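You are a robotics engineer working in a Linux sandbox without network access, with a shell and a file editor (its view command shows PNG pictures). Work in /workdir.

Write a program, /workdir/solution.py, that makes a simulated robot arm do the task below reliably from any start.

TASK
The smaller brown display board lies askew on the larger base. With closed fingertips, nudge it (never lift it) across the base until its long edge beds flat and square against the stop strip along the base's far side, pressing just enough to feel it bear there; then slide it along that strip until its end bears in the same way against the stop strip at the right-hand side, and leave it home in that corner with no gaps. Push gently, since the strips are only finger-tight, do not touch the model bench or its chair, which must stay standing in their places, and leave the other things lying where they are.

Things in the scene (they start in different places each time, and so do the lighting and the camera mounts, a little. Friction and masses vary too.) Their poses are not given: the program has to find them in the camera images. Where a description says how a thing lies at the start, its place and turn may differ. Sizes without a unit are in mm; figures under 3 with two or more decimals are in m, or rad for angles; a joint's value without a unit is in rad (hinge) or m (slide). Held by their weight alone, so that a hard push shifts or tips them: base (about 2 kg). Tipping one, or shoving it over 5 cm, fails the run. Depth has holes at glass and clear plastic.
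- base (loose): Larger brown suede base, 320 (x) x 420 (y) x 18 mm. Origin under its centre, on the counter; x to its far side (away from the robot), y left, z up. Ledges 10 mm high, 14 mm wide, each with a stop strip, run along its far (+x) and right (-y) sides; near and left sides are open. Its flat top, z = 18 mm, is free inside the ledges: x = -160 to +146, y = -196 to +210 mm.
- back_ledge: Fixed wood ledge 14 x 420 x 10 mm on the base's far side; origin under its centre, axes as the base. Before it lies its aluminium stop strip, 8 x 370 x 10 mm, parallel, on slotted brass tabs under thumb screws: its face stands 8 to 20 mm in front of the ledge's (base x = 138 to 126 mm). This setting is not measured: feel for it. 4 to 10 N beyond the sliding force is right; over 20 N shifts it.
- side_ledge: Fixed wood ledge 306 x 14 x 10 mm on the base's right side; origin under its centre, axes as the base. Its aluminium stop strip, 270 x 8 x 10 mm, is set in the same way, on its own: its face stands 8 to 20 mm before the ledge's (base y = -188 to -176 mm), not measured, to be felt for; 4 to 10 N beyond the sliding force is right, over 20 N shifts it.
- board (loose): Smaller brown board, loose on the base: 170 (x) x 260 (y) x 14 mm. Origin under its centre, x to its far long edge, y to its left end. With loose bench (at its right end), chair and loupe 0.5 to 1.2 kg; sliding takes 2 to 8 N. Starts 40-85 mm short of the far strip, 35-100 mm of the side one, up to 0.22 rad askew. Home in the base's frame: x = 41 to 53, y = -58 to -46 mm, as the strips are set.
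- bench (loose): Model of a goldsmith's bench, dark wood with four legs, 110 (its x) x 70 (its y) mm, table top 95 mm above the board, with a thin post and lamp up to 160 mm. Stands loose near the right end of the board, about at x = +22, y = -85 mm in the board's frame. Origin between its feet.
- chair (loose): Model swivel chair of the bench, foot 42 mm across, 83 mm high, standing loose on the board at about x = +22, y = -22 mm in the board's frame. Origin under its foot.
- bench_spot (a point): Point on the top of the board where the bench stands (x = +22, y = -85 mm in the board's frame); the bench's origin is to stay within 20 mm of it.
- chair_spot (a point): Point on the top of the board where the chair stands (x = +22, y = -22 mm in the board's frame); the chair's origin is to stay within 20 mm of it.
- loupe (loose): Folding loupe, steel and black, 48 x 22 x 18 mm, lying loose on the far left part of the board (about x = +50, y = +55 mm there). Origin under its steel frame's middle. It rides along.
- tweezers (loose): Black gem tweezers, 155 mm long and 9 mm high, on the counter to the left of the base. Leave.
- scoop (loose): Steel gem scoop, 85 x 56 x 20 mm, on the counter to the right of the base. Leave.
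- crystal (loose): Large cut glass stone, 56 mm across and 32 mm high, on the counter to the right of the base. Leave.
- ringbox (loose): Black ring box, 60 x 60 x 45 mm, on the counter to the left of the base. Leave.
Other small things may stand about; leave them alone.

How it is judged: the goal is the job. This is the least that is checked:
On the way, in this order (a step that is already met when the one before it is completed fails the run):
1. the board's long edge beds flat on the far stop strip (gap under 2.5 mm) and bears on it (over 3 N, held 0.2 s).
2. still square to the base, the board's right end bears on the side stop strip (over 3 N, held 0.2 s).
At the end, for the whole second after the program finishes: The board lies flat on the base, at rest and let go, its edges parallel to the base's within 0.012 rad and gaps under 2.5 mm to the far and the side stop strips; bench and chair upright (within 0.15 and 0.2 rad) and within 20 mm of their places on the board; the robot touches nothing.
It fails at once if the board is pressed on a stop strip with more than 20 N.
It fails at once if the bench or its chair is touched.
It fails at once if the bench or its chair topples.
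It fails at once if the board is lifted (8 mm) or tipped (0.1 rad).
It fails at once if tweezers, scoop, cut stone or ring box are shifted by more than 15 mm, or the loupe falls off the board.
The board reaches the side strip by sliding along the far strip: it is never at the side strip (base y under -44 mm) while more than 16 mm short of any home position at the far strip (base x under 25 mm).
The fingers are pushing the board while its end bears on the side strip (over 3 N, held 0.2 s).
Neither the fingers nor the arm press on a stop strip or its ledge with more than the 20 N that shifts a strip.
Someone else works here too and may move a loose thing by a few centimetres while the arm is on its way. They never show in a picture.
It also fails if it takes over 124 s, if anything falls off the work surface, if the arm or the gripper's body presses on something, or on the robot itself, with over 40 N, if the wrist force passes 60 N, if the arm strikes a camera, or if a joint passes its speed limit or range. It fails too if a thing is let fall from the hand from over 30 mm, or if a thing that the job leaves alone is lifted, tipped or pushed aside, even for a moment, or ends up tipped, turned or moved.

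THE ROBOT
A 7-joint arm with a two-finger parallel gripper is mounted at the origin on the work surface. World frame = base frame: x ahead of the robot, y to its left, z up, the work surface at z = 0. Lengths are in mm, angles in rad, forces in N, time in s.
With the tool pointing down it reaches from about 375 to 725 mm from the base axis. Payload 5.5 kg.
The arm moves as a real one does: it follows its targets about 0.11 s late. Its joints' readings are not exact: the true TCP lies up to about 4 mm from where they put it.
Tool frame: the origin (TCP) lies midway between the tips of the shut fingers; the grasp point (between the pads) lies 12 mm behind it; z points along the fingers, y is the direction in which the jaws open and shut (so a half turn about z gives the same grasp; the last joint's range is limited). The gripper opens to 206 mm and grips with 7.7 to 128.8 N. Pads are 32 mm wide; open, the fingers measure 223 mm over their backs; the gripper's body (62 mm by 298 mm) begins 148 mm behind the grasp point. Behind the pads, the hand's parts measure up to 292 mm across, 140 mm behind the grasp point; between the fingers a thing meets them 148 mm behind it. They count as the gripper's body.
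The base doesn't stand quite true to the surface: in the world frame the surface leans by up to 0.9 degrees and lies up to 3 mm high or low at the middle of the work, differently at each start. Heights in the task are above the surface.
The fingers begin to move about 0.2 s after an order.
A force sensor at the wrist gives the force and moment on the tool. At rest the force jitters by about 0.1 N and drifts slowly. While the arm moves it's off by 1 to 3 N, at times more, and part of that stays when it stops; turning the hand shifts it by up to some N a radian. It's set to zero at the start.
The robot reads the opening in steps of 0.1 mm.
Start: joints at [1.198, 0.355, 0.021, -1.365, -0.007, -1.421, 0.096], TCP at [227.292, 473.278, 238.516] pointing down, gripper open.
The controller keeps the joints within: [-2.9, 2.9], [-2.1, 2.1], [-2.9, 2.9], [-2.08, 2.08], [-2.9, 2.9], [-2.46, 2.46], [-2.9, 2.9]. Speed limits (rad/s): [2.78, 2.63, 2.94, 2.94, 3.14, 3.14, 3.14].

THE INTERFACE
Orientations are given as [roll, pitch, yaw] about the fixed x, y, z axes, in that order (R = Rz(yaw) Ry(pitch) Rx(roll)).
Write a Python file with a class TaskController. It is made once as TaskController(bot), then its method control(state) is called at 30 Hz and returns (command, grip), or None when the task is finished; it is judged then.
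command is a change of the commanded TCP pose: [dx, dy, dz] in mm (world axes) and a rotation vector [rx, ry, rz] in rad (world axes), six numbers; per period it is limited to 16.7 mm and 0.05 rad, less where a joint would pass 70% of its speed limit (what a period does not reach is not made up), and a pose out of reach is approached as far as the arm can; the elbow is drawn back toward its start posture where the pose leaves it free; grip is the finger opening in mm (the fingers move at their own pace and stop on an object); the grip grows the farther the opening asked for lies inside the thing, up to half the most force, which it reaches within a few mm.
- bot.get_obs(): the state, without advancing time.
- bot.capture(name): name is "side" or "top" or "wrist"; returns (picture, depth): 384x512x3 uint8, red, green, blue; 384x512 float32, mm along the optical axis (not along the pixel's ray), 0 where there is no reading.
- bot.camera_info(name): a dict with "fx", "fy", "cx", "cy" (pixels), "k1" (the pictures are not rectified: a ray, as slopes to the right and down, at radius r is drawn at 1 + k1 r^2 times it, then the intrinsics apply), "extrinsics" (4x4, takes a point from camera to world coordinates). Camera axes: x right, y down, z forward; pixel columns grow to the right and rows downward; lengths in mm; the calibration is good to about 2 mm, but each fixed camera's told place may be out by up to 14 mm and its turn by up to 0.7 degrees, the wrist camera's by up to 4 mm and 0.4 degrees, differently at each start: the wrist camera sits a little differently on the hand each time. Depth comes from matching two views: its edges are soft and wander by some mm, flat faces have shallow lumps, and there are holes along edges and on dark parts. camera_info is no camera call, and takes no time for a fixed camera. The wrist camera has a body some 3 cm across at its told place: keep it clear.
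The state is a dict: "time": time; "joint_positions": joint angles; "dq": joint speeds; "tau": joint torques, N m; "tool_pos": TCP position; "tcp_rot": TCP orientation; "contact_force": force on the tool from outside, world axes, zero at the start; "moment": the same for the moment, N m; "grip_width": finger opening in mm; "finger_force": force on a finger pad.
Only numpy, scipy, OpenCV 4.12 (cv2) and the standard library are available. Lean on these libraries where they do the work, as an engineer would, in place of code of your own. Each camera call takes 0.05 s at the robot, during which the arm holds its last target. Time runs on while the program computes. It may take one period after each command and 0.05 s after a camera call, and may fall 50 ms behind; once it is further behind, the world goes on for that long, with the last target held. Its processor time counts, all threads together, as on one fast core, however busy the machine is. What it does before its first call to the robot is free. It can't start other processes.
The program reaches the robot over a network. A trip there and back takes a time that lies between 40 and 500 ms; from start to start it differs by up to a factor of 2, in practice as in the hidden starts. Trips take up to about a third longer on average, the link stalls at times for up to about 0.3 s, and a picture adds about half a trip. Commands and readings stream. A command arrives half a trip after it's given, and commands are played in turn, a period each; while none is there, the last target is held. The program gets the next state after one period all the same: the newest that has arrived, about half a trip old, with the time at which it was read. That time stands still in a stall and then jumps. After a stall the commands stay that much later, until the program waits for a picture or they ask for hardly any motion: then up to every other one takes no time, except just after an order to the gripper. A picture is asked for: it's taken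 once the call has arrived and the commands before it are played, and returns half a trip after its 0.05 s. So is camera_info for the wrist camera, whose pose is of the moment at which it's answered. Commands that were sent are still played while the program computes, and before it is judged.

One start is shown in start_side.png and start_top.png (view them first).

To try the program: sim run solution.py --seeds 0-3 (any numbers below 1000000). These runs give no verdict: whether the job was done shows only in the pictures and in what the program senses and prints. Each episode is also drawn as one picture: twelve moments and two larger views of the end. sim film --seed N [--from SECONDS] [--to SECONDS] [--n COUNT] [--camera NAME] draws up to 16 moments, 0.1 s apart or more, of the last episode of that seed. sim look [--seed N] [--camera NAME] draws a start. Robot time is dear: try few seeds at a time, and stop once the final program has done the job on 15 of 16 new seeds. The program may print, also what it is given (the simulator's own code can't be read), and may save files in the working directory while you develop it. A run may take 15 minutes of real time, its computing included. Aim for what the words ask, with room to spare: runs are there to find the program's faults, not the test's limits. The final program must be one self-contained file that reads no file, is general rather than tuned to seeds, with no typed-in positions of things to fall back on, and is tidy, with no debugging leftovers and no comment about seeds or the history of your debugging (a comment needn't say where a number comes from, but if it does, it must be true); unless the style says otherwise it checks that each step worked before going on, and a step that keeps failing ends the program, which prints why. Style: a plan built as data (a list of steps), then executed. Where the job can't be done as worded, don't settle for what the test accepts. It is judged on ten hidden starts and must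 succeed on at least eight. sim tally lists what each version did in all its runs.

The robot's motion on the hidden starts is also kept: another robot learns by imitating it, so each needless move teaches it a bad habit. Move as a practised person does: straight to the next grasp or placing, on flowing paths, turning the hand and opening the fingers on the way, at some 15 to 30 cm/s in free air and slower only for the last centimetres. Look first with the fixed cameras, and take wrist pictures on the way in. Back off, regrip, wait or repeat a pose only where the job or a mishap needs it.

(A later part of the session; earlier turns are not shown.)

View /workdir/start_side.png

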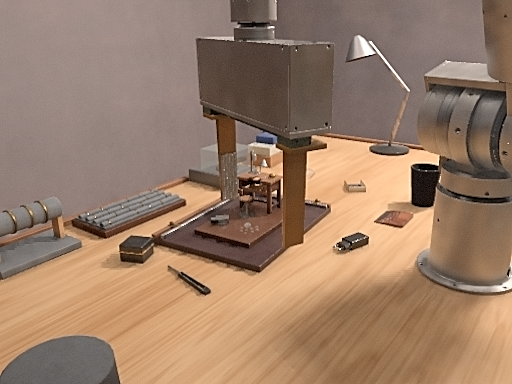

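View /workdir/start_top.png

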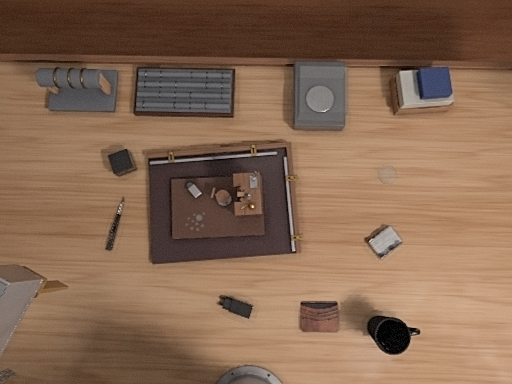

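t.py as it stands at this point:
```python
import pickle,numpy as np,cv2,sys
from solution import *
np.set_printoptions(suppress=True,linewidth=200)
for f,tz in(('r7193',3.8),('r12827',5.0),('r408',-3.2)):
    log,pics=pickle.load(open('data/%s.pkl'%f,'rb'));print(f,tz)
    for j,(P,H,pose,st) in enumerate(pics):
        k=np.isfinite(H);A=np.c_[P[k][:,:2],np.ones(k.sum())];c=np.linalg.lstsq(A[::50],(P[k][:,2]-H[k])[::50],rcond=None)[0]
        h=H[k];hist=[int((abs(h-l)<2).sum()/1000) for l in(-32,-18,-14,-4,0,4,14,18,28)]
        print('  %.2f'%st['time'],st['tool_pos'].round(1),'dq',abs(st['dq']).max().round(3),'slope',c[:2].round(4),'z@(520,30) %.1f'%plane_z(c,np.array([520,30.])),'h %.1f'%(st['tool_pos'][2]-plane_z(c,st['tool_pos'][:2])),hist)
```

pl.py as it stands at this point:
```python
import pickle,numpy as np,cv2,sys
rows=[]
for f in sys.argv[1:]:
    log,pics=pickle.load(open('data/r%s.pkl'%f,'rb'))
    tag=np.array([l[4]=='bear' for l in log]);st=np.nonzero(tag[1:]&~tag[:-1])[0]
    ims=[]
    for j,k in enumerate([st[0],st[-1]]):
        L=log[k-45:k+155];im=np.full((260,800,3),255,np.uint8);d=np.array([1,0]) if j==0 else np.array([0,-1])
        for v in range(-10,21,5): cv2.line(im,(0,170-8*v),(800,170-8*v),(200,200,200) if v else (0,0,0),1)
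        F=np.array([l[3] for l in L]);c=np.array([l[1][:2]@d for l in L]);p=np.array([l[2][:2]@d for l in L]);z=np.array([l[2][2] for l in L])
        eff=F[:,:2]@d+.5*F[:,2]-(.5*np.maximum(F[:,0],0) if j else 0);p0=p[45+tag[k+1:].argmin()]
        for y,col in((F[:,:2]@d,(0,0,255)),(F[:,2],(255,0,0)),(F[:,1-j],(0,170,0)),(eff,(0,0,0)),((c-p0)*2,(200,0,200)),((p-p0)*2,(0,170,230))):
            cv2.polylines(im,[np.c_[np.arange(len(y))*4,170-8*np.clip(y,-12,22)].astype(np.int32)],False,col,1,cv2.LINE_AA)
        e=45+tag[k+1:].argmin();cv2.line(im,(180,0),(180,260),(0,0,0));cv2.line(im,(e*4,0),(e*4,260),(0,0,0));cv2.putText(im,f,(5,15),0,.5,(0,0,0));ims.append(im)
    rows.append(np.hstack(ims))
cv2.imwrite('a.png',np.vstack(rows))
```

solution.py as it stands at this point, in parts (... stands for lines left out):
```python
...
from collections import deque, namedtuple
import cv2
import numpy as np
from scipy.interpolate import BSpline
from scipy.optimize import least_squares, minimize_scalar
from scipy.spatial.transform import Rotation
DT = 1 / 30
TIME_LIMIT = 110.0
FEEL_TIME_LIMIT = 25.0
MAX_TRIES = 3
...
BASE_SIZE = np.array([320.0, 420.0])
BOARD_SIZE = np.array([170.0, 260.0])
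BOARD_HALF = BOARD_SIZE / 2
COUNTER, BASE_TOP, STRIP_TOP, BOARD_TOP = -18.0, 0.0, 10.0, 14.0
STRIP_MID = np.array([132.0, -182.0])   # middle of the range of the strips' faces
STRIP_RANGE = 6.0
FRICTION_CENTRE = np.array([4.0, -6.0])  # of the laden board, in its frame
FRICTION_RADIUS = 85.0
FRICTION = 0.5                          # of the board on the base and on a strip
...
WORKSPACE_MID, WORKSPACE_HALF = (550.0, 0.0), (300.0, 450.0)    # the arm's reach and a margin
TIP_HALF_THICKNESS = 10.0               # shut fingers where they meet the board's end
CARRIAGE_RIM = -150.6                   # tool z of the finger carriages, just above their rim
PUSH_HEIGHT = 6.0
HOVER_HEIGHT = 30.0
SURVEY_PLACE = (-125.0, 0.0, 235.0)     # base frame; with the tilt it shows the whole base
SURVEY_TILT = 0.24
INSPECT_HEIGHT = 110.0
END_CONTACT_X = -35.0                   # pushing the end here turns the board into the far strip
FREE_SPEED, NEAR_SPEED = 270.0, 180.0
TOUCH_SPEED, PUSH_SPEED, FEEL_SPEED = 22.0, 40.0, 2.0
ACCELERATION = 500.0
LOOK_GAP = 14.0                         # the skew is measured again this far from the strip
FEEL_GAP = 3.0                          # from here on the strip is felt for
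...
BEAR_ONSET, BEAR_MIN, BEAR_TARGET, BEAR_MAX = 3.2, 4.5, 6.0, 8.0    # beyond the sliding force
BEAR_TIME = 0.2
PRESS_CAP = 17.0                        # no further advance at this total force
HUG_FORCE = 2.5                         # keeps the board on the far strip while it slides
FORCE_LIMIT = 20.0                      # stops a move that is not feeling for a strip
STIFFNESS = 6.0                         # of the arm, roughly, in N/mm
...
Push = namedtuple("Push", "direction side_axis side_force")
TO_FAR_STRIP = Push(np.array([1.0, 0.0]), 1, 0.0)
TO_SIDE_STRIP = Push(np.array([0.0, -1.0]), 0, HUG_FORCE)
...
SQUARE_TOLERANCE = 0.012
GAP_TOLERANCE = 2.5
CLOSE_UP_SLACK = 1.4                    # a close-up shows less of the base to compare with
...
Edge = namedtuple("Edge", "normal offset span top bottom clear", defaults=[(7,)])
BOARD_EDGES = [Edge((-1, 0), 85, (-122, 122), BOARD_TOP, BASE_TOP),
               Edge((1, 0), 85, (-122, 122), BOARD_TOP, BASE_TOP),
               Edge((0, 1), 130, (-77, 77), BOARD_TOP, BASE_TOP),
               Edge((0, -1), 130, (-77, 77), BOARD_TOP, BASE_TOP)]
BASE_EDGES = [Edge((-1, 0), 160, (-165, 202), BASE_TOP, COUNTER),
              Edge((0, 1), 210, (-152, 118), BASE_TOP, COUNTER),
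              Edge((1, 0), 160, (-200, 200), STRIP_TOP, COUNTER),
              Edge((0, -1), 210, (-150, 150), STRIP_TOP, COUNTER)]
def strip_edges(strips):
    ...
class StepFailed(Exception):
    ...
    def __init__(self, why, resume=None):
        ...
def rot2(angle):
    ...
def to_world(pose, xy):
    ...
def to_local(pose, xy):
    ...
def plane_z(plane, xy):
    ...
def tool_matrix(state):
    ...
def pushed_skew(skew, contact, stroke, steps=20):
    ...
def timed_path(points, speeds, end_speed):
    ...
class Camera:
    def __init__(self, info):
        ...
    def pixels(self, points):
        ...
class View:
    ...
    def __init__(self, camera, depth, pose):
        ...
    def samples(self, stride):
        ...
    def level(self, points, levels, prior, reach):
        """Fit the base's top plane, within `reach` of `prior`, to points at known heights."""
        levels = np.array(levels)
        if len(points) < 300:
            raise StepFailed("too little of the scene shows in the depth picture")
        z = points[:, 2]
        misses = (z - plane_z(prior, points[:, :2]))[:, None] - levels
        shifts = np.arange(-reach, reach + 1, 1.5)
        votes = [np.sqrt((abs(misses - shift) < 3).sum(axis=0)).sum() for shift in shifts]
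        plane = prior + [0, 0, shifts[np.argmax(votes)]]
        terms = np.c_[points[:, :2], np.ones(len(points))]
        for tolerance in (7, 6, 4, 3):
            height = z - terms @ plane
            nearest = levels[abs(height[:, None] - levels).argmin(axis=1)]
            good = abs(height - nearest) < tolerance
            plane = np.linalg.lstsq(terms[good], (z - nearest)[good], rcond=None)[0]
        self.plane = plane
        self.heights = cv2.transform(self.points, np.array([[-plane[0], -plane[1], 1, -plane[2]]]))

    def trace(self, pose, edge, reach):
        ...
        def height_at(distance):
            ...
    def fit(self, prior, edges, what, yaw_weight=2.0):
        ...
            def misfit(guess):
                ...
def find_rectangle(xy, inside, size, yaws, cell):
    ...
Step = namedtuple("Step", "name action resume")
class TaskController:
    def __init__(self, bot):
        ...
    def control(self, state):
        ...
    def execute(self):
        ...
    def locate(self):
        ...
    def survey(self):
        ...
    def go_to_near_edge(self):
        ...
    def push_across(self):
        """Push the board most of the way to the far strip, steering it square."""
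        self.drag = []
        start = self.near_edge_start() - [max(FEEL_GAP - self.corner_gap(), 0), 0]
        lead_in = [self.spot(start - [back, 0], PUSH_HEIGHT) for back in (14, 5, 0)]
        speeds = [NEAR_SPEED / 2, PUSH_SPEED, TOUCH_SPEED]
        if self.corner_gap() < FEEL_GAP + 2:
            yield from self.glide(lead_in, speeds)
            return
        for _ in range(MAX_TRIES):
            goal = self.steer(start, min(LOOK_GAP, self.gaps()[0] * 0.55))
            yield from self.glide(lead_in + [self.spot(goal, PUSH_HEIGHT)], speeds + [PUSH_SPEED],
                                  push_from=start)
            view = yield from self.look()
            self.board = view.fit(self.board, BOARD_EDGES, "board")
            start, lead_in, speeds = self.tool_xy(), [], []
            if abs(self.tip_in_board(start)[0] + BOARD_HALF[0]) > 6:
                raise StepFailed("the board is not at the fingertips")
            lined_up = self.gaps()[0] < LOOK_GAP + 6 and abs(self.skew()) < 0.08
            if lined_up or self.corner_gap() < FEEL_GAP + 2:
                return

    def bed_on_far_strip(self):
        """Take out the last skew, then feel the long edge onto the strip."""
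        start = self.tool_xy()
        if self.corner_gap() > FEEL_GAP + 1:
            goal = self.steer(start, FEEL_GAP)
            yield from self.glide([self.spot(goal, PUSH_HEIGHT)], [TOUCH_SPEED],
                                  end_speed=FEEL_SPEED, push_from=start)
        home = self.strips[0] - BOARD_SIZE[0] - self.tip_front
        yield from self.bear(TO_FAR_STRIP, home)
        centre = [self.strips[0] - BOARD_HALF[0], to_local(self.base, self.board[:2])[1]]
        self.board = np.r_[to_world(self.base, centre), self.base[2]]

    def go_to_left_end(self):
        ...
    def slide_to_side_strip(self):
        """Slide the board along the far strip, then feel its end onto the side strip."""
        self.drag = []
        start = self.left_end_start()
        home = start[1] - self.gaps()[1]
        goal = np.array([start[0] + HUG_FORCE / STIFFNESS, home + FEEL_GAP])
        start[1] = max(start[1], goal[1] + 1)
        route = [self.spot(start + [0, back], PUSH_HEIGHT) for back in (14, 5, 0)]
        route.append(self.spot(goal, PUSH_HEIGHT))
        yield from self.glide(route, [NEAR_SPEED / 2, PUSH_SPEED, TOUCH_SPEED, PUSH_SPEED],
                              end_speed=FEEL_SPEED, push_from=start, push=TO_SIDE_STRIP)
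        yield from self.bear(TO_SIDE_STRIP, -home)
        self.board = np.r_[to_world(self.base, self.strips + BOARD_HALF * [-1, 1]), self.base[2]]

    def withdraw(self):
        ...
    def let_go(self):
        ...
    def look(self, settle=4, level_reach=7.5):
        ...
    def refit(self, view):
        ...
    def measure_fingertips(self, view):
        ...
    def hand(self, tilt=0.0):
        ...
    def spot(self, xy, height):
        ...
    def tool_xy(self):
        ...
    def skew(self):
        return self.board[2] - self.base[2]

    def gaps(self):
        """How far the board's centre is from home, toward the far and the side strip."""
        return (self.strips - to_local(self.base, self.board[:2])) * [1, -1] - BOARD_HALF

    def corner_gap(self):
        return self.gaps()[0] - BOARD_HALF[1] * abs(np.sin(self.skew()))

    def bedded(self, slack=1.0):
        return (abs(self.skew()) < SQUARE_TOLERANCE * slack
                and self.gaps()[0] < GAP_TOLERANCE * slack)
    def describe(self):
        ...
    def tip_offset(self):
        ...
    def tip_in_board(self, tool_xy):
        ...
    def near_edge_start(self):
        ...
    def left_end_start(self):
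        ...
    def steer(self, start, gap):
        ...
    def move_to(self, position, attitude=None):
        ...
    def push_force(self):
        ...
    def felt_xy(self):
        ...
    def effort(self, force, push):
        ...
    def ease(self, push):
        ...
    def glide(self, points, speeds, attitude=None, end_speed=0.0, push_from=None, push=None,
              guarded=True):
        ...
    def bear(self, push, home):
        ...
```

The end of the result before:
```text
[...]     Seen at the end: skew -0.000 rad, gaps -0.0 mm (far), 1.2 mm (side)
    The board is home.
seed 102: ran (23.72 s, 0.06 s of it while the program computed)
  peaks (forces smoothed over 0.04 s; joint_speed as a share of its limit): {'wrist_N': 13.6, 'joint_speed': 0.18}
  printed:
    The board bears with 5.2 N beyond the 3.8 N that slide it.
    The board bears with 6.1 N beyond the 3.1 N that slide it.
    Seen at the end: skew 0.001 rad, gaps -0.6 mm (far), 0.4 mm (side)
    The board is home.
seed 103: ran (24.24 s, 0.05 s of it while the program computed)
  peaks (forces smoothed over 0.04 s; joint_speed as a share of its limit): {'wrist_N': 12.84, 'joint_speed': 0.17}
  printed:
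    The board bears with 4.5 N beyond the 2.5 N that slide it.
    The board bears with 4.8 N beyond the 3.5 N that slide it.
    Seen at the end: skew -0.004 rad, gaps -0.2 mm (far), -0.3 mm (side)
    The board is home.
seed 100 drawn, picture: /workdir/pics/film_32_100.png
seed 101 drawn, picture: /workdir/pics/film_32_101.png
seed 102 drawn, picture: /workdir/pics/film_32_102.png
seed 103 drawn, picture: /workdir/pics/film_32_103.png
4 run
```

```bash
cd /workdir; sim run solution.py --seeds 104-109 | grep -v drawn;  sim run solution.py --seeds 110-115 | grep -v drawn; python3 - <<'E'
import cv2,glob,numpy as np
for name,seeds in(('a',range(100,108)),('b',range(108,116))):
    t=[]
    for s in seeds:
        im=cv2.imread(sorted(glob.glob('pics/film_*_%d.png'%s))[-1])
        x=np.hstack([im[675:1000,120:600],cv2.resize(im[800:1060,760:1100],(425,325)),cv2.resize(im[480:630,960:1150],(0,0),fx=1,fy=1).repeat(1,0)[:0].reshape(325,0,3)]);cv2.putText(x,str(s),(5,20),0,.7,(0,0,255),2);t.append(x)
    cv2.imwrite(name+'.png',np.vstack([np.hstack(t[i:i+2]) for i in range(0,8,2)]))
E
```

View /workdir/a.png

View /workdir/b.png

```text
seed 104: ran (24.91 s, 0.06 s of it while the program computed)
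  peaks (forces smoothed over 0.04 s; joint_speed as a share of its limit): {'wrist_N': 14.47, 'joint_speed': 0.2}
  printed:
    The board bears with 5.2 N beyond the 3.6 N that slide it.
    The board bears with 6.5 N beyond the 3.5 N that slide it.
    Seen at the end: skew -0.005 rad, gaps 0.1 mm (far), 0.2 mm (side)
    The board is home.
seed 105: ran (25.47 s, 0.06 s of it while the program computed)
  peaks (forces smoothed over 0.04 s; joint_speed as a share of its limit): {'wrist_N': 10.38, 'joint_speed': 0.18}
  printed:
    The board bears with 5.3 N beyond the 3.1 N that slide it.
    The board bears with 4.6 N beyond the 3.5 N that slide it.
    Seen at the end: skew 0.000 rad, gaps -0.2 mm (far), 0.8 mm (side)
    The board is home.
seed 106: ran (24.43 s, 0.06 s of it while the program computed)
  peaks (forces smoothed over 0.04 s; joint_speed as a share of its limit): {'wrist_N': 17.51, 'joint_speed': 0.22}
  printed:
    The board bears with 5.0 N beyond the 5.7 N that slide it.
    The board bears with 4.5 N beyond the 5.0 N that slide it.
    Seen at the end: skew 0.002 rad, gaps -0.8 mm (far), 0.6 mm (side)
    The board is home.
seed 107: ran (23.62 s, 0.06 s of it while the program computed)
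  peaks (forces smoothed over 0.04 s; joint_speed as a share of its limit): {'wrist_N': 13.59, 'joint_speed': 0.21}
  printed:
    The board bears with 6.2 N beyond the 3.2 N that slide it.
    The board bears with 4.6 N beyond the 4.1 N that slide it.
    Seen at the end: skew -0.004 rad, gaps 0.7 mm (far), 1.2 mm (side)
    The board is home.
seed 108: ran (24.12 s)
  peaks (forces smoothed over 0.04 s; joint_speed as a share of its limit): {'wrist_N': 15.08, 'joint_speed': 0.19}
  printed:
    The board bears with 4.7 N beyond the 4.3 N that slide it.
    The board bears with 6.1 N beyond the 4.7 N that slide it.
    Seen at the end: skew 0.003 rad, gaps -0.1 mm (far), 1.2 mm (side)
    The board is home.
seed 109: ran (24.17 s)
  peaks (forces smoothed over 0.04 s; joint_speed as a share of its limit): {'wrist_N': 13.64, 'joint_speed': 0.2}
  printed:
    'locate' failed: the base and its board do not show in the top picture
    The board bears with 5.0 N beyond the 3.6 N that slide it.
    The board bears with 4.6 N beyond the 3.4 N that slide it.
    Seen at the end: skew -0.001 rad, gaps -0.3 mm (far), 0.2 mm (side)
    The board is home.
6 run
seed 110: ran (25.8 s, 0.06 s of it while the program computed)
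  peaks (forces smoothed over 0.04 s; joint_speed as a share of its limit): {'wrist_N': 19.78, 'joint_speed': 0.18}
  printed:
    The board bears with 6.4 N beyond the 3.8 N that slide it.
    The board bears with 7.5 N beyond the 4.9 N that slide it.
    Seen at the end: skew -0.000 rad, gaps 0.1 mm (far), 0.5 mm (side)
    The board is home.
seed 111: ran (25.04 s)
  peaks (forces smoothed over 0.04 s; joint_speed as a share of its limit): {'wrist_N': 14.17, 'joint_speed': 0.17}
  printed:
    The board bears with 4.6 N beyond the 2.4 N that slide it.
    The board bears with 5.2 N beyond the 3.2 N that slide it.
    Seen at the end: skew -0.001 rad, gaps -0.4 mm (far), 1.7 mm (side)
    The board is home.
seed 112: ran (24.71 s, 0.05 s of it while the program computed)
  peaks (forces smoothed over 0.04 s; joint_speed as a share of its limit): {'wrist_N': 13.57, 'joint_speed': 0.2}
  printed:
    The board bears with 4.9 N beyond the 3.1 N that slide it.
    The board bears with 4.5 N beyond the 2.8 N that slide it.
    Seen at the end: skew 0.003 rad, gaps 0.1 mm (far), -0.2 mm (side)
    The board is home.
seed 113: ran (24.92 s, 0.06 s of it while the program computed)
  peaks (forces smoothed over 0.04 s; joint_speed as a share of its limit): {'wrist_N': 20.24, 'joint_speed': 0.2}
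  printed:
    The board bears with 5.2 N beyond the 6.6 N that slide it.
    The board bears with 4.9 N beyond the 6.5 N that slide it.
    Seen at the end: skew 0.000 rad, gaps -0.4 mm (far), 0.8 mm (side)
    The board is home.
seed 114: ran (24.07 s)
  peaks (forces smoothed over 0.04 s; joint_speed as a share of its limit): {'wrist_N': 17.22, 'joint_speed': 0.26}
  printed:
    The board bears with 6.9 N beyond the 4.2 N that slide it.
    The board bears with 4.8 N beyond the 5.4 N that slide it.
    Seen at the end: skew 0.002 rad, gaps 0.9 mm (far), 1.5 mm (side)
    The board is home.
seed 115: ran (27.1 s)
  peaks (forces smoothed over 0.04 s; joint_speed as a share of its limit): {'wrist_N': 5.84, 'joint_speed': 0.28}
  printed:
    'push across' failed: the board is not at the fingertips
    'push across' failed: the board is not at the fingertips
    'push across' failed: the board is not at the fingertips
    Giving up at 'push across': the board is not at the fingertips
6 run
```

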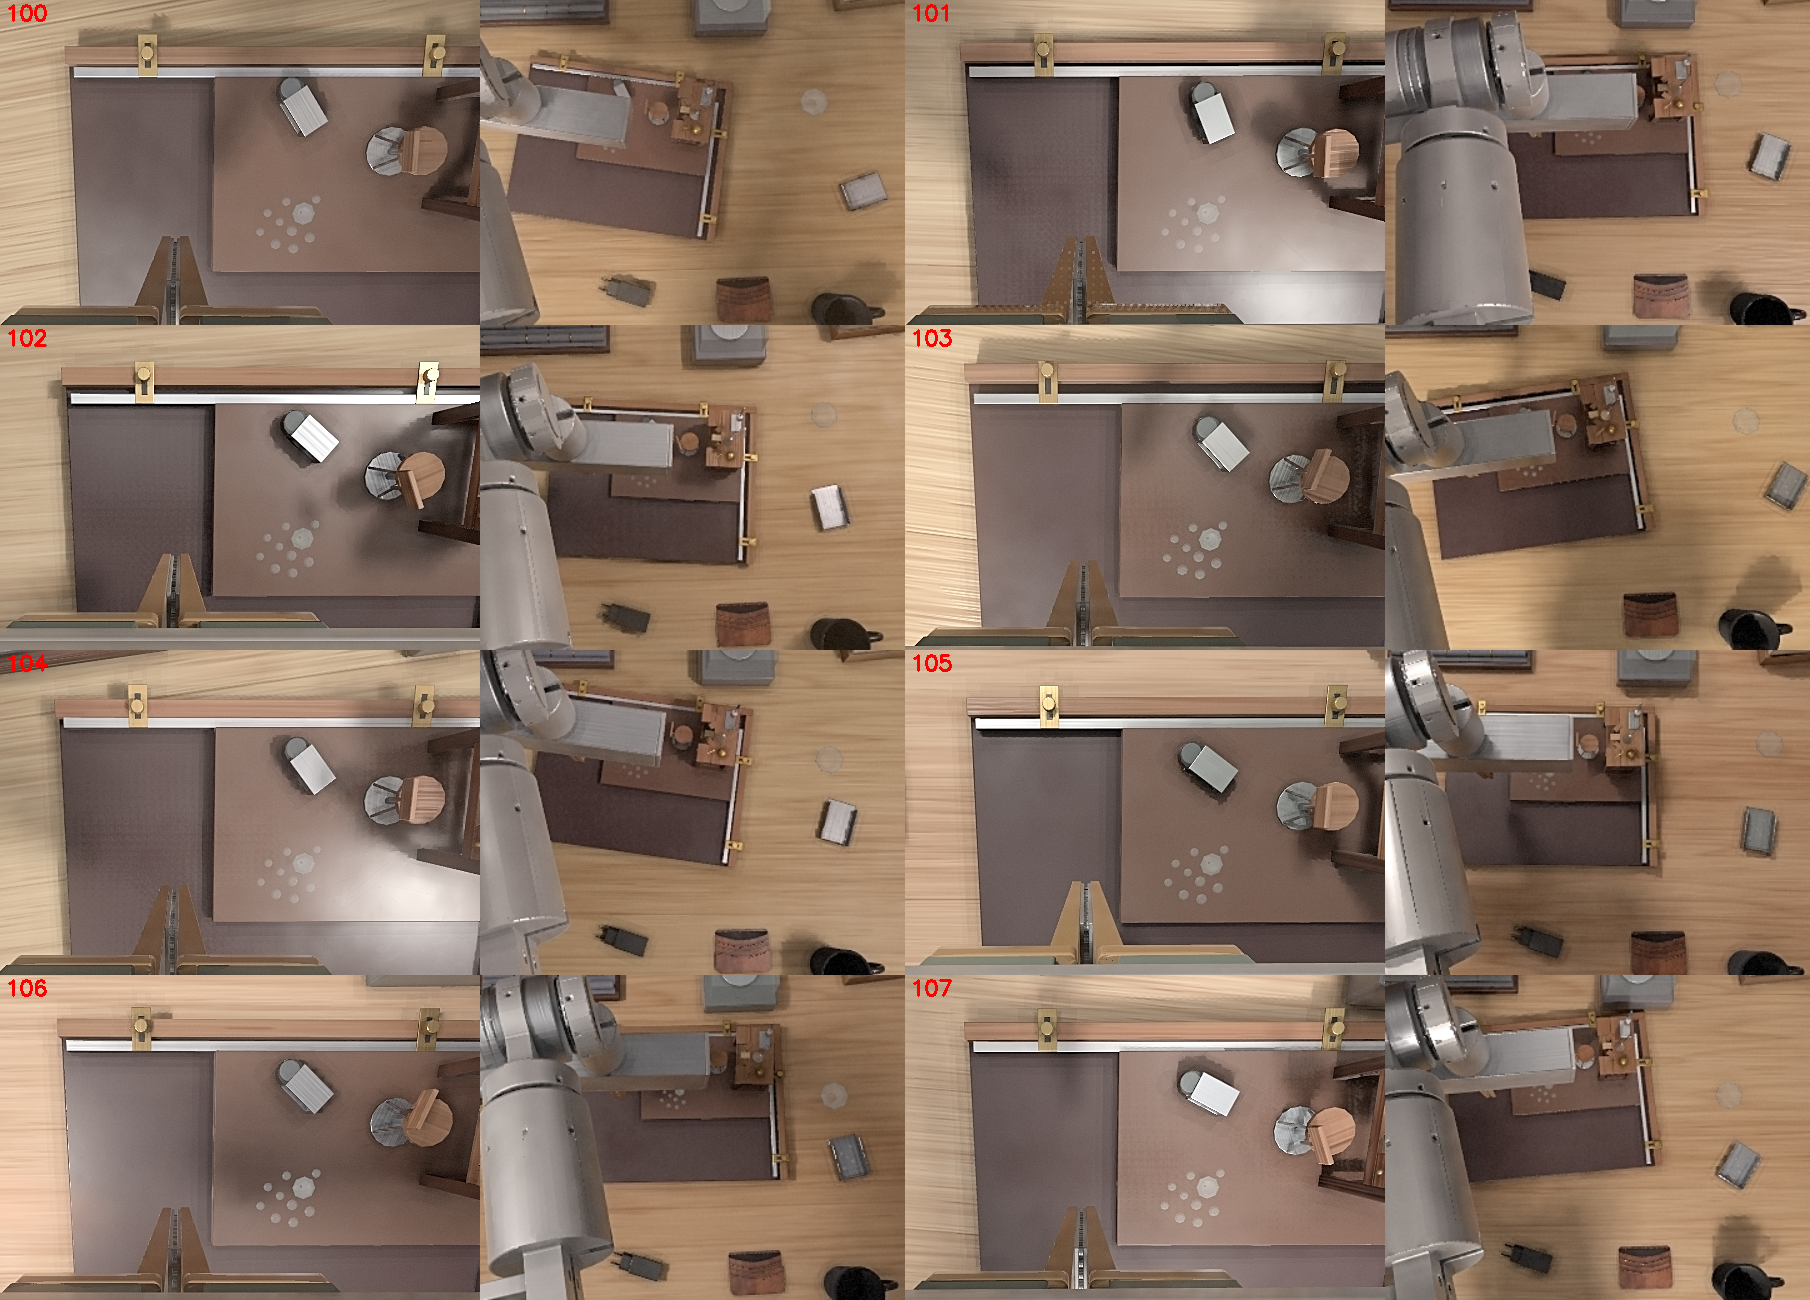

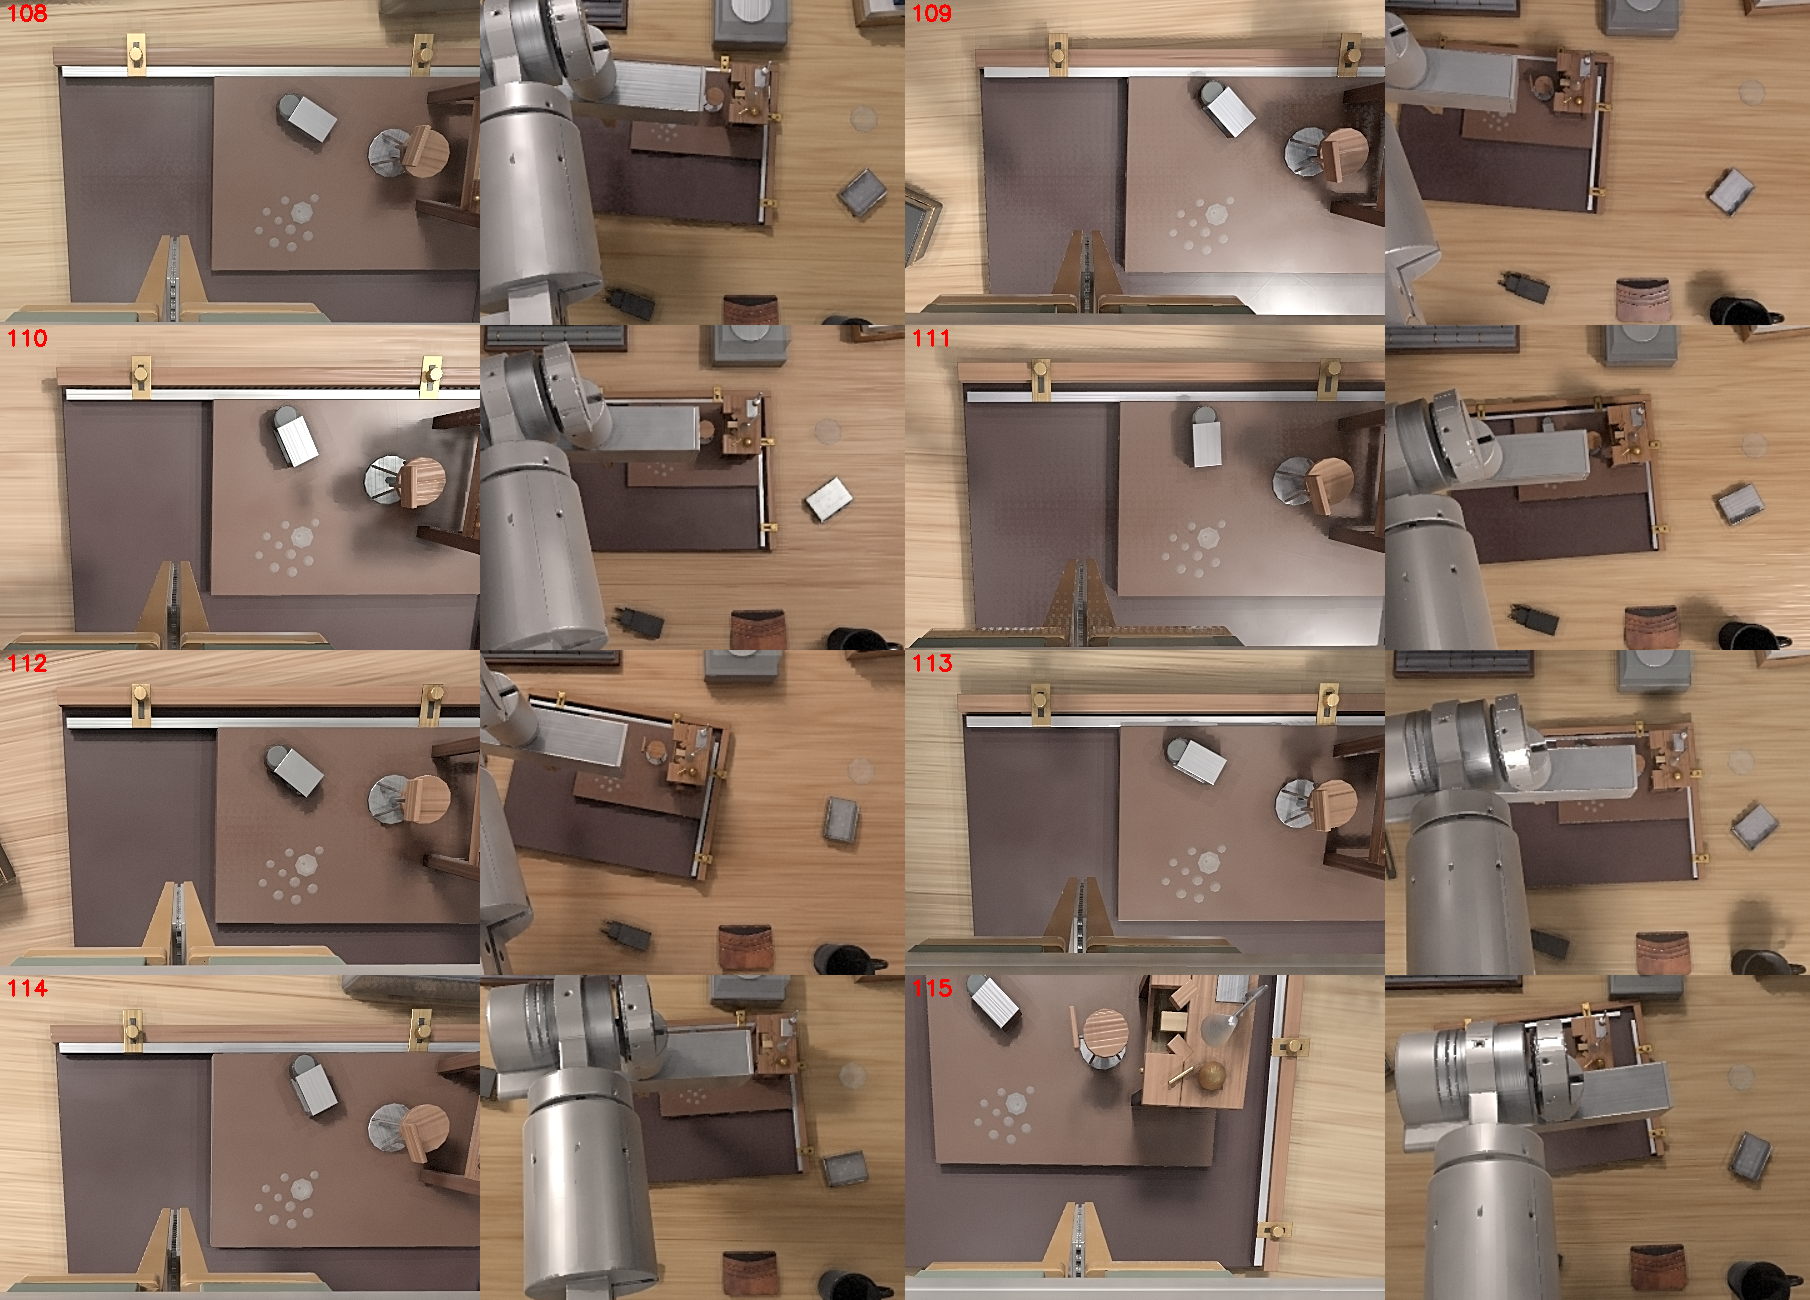

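```bash
cd /workdir; cat > cap.py <<'E'

import pickle
_V=View; REC=[]
class View(_V):
    def level(s,points,levels,prior,reach):
        super().level(points,levels,prior,reach); REC.append((s.points,points,levels,prior,reach,s.plane,s.heights)); print(' plane',prior.round(3),'->',s.plane.round(4),'z',plane_z(s.plane,np.array([550,0.])).round(1))
_T=TaskController
class TaskController(_T):
    def control(s,st):
        r=super().control(st)
        if len(REC)!=getattr(s,'n',0):
            s.n=len(REC); print(s.base.round(2),s.describe(),s.strips,s.tip_drop); pickle.dump(REC,open('/workdir/data/capS.pkl','wb'))
        return None if len(REC)>=N else r
E
(cat solution.py cap.py | sed 's/capS/cap115/'; echo N=4) > c1.py; (cat solution.py cap.py| sed 's/capS/cap109/'; echo N=2) > c2.py; sim run c1.py --seeds 115; sim run c2.py --seeds 109
python3 - <<'E'
import pickle,cv2,numpy as np
R=pickle.load(open('/workdir/data/cap115.pkl','rb'))+pickle.load(open('/workdir/data/cap109.pkl','rb'))
t=[cv2.applyColorMap(np.clip((np.nan_to_num(r[6],nan=-99)+35)*4,0,255).astype(np.uint8),cv2.COLORMAP_TURBO) for r in R][:6]
cv2.imwrite('/workdir/a.png',np.vstack([np.hstack(t[:3]),np.hstack(t[3:])]))
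E
```

View /workdir/a.png

```text
seed 115: ran (10.19 s)
  peaks (forces smoothed over 0.04 s; joint_speed as a share of its limit): {'wrist_N': 5.84, 'joint_speed': 0.19}
  printed:
     plane [ 0.  0. 18.] -> [-2.20000e-03 -1.01000e-02  1.82509e+01] z 17.0
    [5.8662e+02 2.4860e+01 1.2000e-01] skew -0.025 rad, gaps 81.4 mm (far), 47.4 mm (side) [ 132. -182.] 0.0
     plane [-2.0000e-03 -1.0000e-02  1.8251e+01] -> [-3.80000e-03  4.20000e-03  1.47126e+01] z 12.6
    [5.9347e+02 2.7490e+01 1.2000e-01] skew -0.041 rad, gaps 78.4 mm (far), 50.9 mm (side) [ 129.55125785 -185.20966238] 2.127278256244267
     plane [-4.0000e-03  4.0000e-03  1.4713e+01] -> [-5.50000e-03  2.50000e-03  1.53343e+01] z 12.3
    [5.9016e+02 2.2360e+01 1.1000e-01] skew -0.042 rad, gaps 78.7 mm (far), 50.7 mm (side) [ 129.55125785 -185.20966238] 2.127278256244267
     plane [-5.0000e-03  2.0000e-03  1.5334e+01] -> [-5.00000e-03  1.40000e-03  1.52592e+01] z 12.5
    'push across' failed: the board is not at the fingertips
    [5.9016e+02 2.2360e+01 1.1000e-01] skew -0.018 rad, gaps 78.8 mm (far), 47.9 mm (side) [ 129.55125785 -185.20966238] 2.127278256244267
seed 115 drawn, picture: /workdir/pics/film_45_115.png
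1 run
seed 109: ran (2.43 s)
  peaks (forces smoothed over 0.04 s; joint_speed as a share of its limit): {'wrist_N': 0.1, 'joint_speed': 0.0}
  printed:
     plane [ 0.  0. 18.] -> [ 4.80000e-03 -1.00000e-04  2.11917e+01] z 23.8
    'locate' failed: the base and its board do not show in the top picture
     plane [ 0.  0. 18.] -> [ 2.8000e-03 -1.8300e-02  1.6558e+01] z 18.1
    [ 5.740e+02  7.365e+01 -8.000e-02] skew 0.025 rad, gaps 60.2 mm (far), 52.7 mm (side) [ 132. -182.] 0.0
1 run
```

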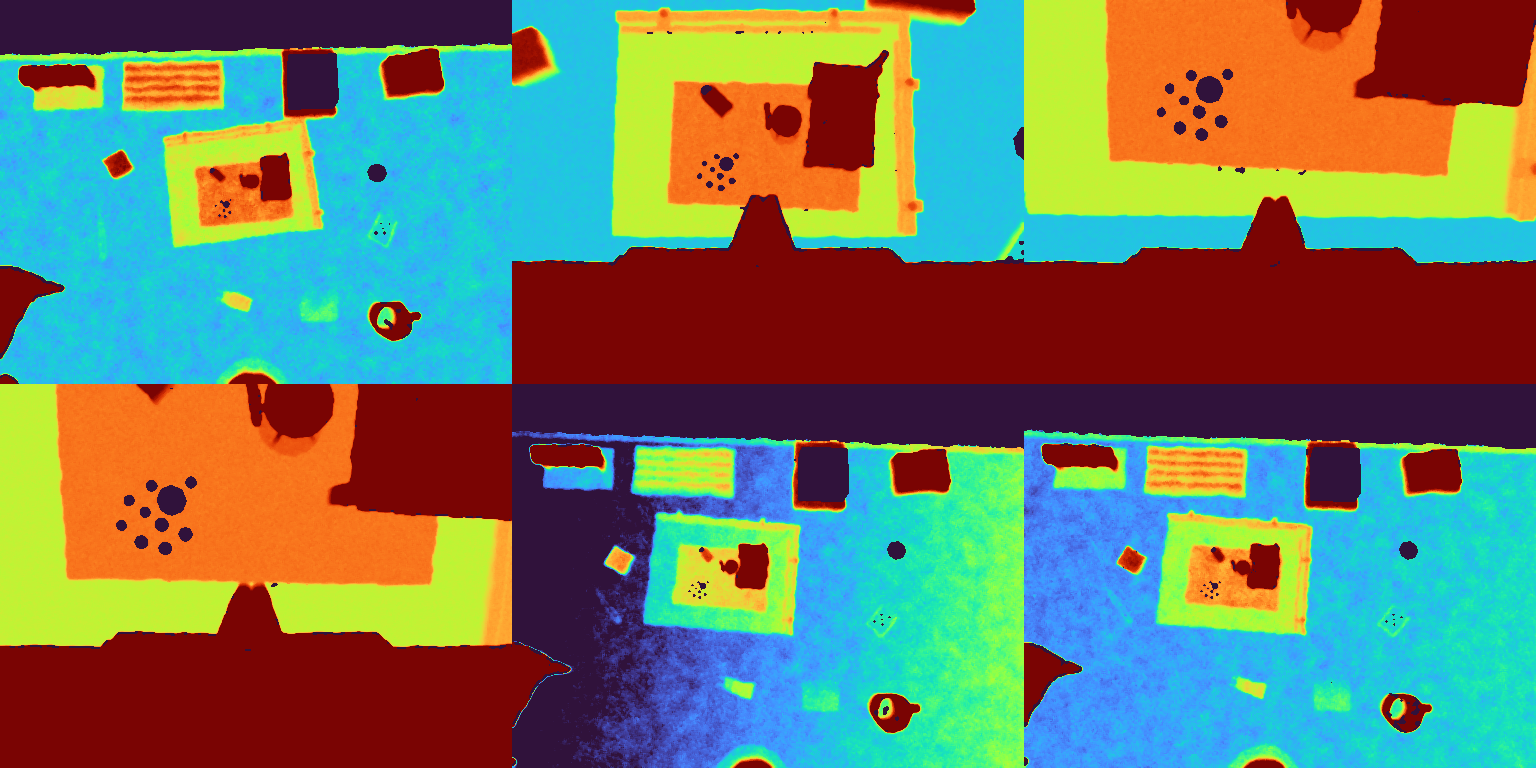

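```bash
cd /workdir; cat > ed.py <<'E'
s=open('solution.py').read()
def rep(a,b):
    global s
    assert s.count(a)==1,a
    s=s.replace(a,b)
rep('''        for tolerance in (7, 6, 4, 3):
''','''        for tolerance in (20, 14, 10, 8, 7, 6, 5, 4, 4, 3):
''')
rep('''            goal = self.steer(start, min(LOOK_GAP, self.gaps()[0] * 0.55))
''','''            gap = min(LOOK_GAP, self.gaps()[0] * 0.55)
            goal = self.steer(start, gap)
''')
rep('''                                  push_from=start)
            view = yield from self.look()
''','''                                  push_from=start)
            self.expect_board(gap, self.gaps()[1])
            view = yield from self.look()
''')
rep('''        centre = [self.strips[0] - BOARD_HALF[0], to_local(self.base, self.board[:2])[1]]
        self.board = np.r_[to_world(self.base, centre), self.base[2]]
''','''        self.expect_board(0.0, self.gaps()[1])
''')
rep('''        self.board = np.r_[to_world(self.base, self.strips + BOARD_HALF * [-1, 1]), self.base[2]]
''','''        self.expect_board(0.0, 0.0)
''')
rep('''    def corner_gap(self):''','''    def expect_board(self, far_gap, side_gap):
        """Note where a push should have left the board; the next picture looks for it there."""
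        centre = self.strips + (BOARD_HALF + [far_gap, side_gap]) * [-1, 1]
        self.board = np.r_[to_world(self.base, centre), self.base[2]]

    def corner_gap(self):''')
open('solution.py','w').write(s)
E
python3 ed.py; cat > t.py <<'E'
import pickle,glob,numpy as np,itertools
from solution import *
R=pickle.load(open('data/cap115.pkl','rb'))+pickle.load(open('data/cap109.pkl','rb'))
v=View.__new__(View)
def test(name,P,pts,lev,truth,mode):
    v.points=P;worst=0
    S,Z={'top':(.035,16),'survey':(.025,20),'near':(.01,4)}[mode]
    c=pts[:,:2].mean(0)
    for a,b,dz in itertools.product((-S,0,S),(-S,0,S),(-Z,0,Z)):
        v.level(pts,lev,truth+[a,b,dz-a*c[0]-b*c[1]],7.5 if mode=='near' else 30)
        worst=max(worst,abs(plane_z(v.plane-truth,pts[:,:2])).max())
    print(name,mode,truth.round(4),'worst %.1f'%worst)
for j,r in enumerate(R):
    v.points=r[0];v.level(r[1],r[2],r[3],r[4]);t=v.plane.copy()
    test('cap%d was %s'%(j,r[5].round(4)),r[0],r[1],r[2],t,'top' if len(r[2])==1 else 'survey' if r[4]>10 else 'near')
for f in glob.glob('data/p*.pkl'):
    d=pickle.load(open(f,'rb'));w=View(Camera(d['top_i']),d['top'][1],d['top_i']['extrinsics']);p=w.samples(2);p=p[(abs(p[:,:2]-WORKSPACE_MID)<WORKSPACE_HALF).all(1)][::5]
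    w.level(p,[COUNTER],np.array([0,0,18.]),30);test('p',w.points,p,[COUNTER],w.plane,'top')
for f in ('146','11338','1017'):
  for j,(P,H,pose,st) in enumerate(pickle.load(open('data/r%s.pkl'%f,'rb'))[1]):
    k=np.isfinite(H);A=np.c_[P[k][:,:2],np.ones(k.sum())];c=np.linalg.lstsq(A[::50],(P[k][:,2]-H[k])[::50],rcond=None)[0]
    v.points=P;p=v.samples(5);test(f,P,p[p[:,2]<65],[-18,0,14],c,'near' if j else 'survey')
E
python3 t.py
```

```text
cap0 was [-2.20000e-03 -1.01000e-02  1.82509e+01] top [-2.20000e-03 -1.01000e-02  1.82509e+01] worst 26.3
cap1 was [-3.80000e-03  4.20000e-03  1.47126e+01] survey [-4.00000e-03  4.30000e-03  1.48128e+01] worst 0.0
cap2 was [-5.50000e-03  2.50000e-03  1.53343e+01] near [-5.40000e-03  2.50000e-03  1.53226e+01] worst 0.0
cap3 was [-5.00000e-03  1.40000e-03  1.52592e+01] near [-5.00000e-03  1.40000e-03  1.52574e+01] worst 0.0
cap4 was [ 4.80000e-03 -1.00000e-04  2.11917e+01] top [ 1.90000e-03 -2.49000e-02  1.51074e+01] worst 25.8
cap5 was [ 2.8000e-03 -1.8300e-02  1.6558e+01] top [ 1.50000e-03 -2.49000e-02  1.53347e+01] worst 26.1
p top [6.9000e-03 1.3000e-02 2.1622e+01] worst 1.2
p top [-2.80000e-03  1.05000e-02  2.33493e+01] worst 24.6
p top [-1.56000e-02  9.90000e-03  1.87728e+01] worst 28.6
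p top [ 1.18000e-02 -3.90000e-03  1.44393e+01] worst 0.1
146 survey [-1.2000e-03 -9.7000e-03  9.8271e+00] worst 20.7
146 near [-1.00000e-03 -8.10000e-03  1.20429e+01] worst 0.0
146 near [-1.70000e-03 -8.20000e-03  1.23769e+01] worst 0.0
146 near [-6.70000e-03 -7.60000e-03  1.61772e+01] worst 0.5
146 near [-3.50000e-03 -8.00000e-03  1.41203e+01] worst 0.1
11338 survey [-9.10000e-03  1.80000e-03  2.55659e+01] worst 21.1
11338 near [-1.05000e-02  1.90000e-03  2.62996e+01] worst 0.0
11338 near [-1.11000e-02  2.30000e-03  2.63286e+01] worst 0.0
11338 near [-1.280e-02  9.000e-04  2.799e+01] worst 0.1
11338 near [-1.30000e-02  2.30000e-03  2.78622e+01] worst 0.1
1017 survey [-1.43000e-02  1.38000e-02  2.36521e+01] worst 20.8
1017 near [-1.5900e-02  1.3200e-02  2.5221e+01] worst 0.1
1017 near [-1.48000e-02  1.17000e-02  2.54395e+01] worst 0.0
1017 near [-1.85000e-02  1.11000e-02  2.68824e+01] worst 0.1
1017 near [-1.72000e-02  1.13000e-02  2.66597e+01] worst 0.1
```

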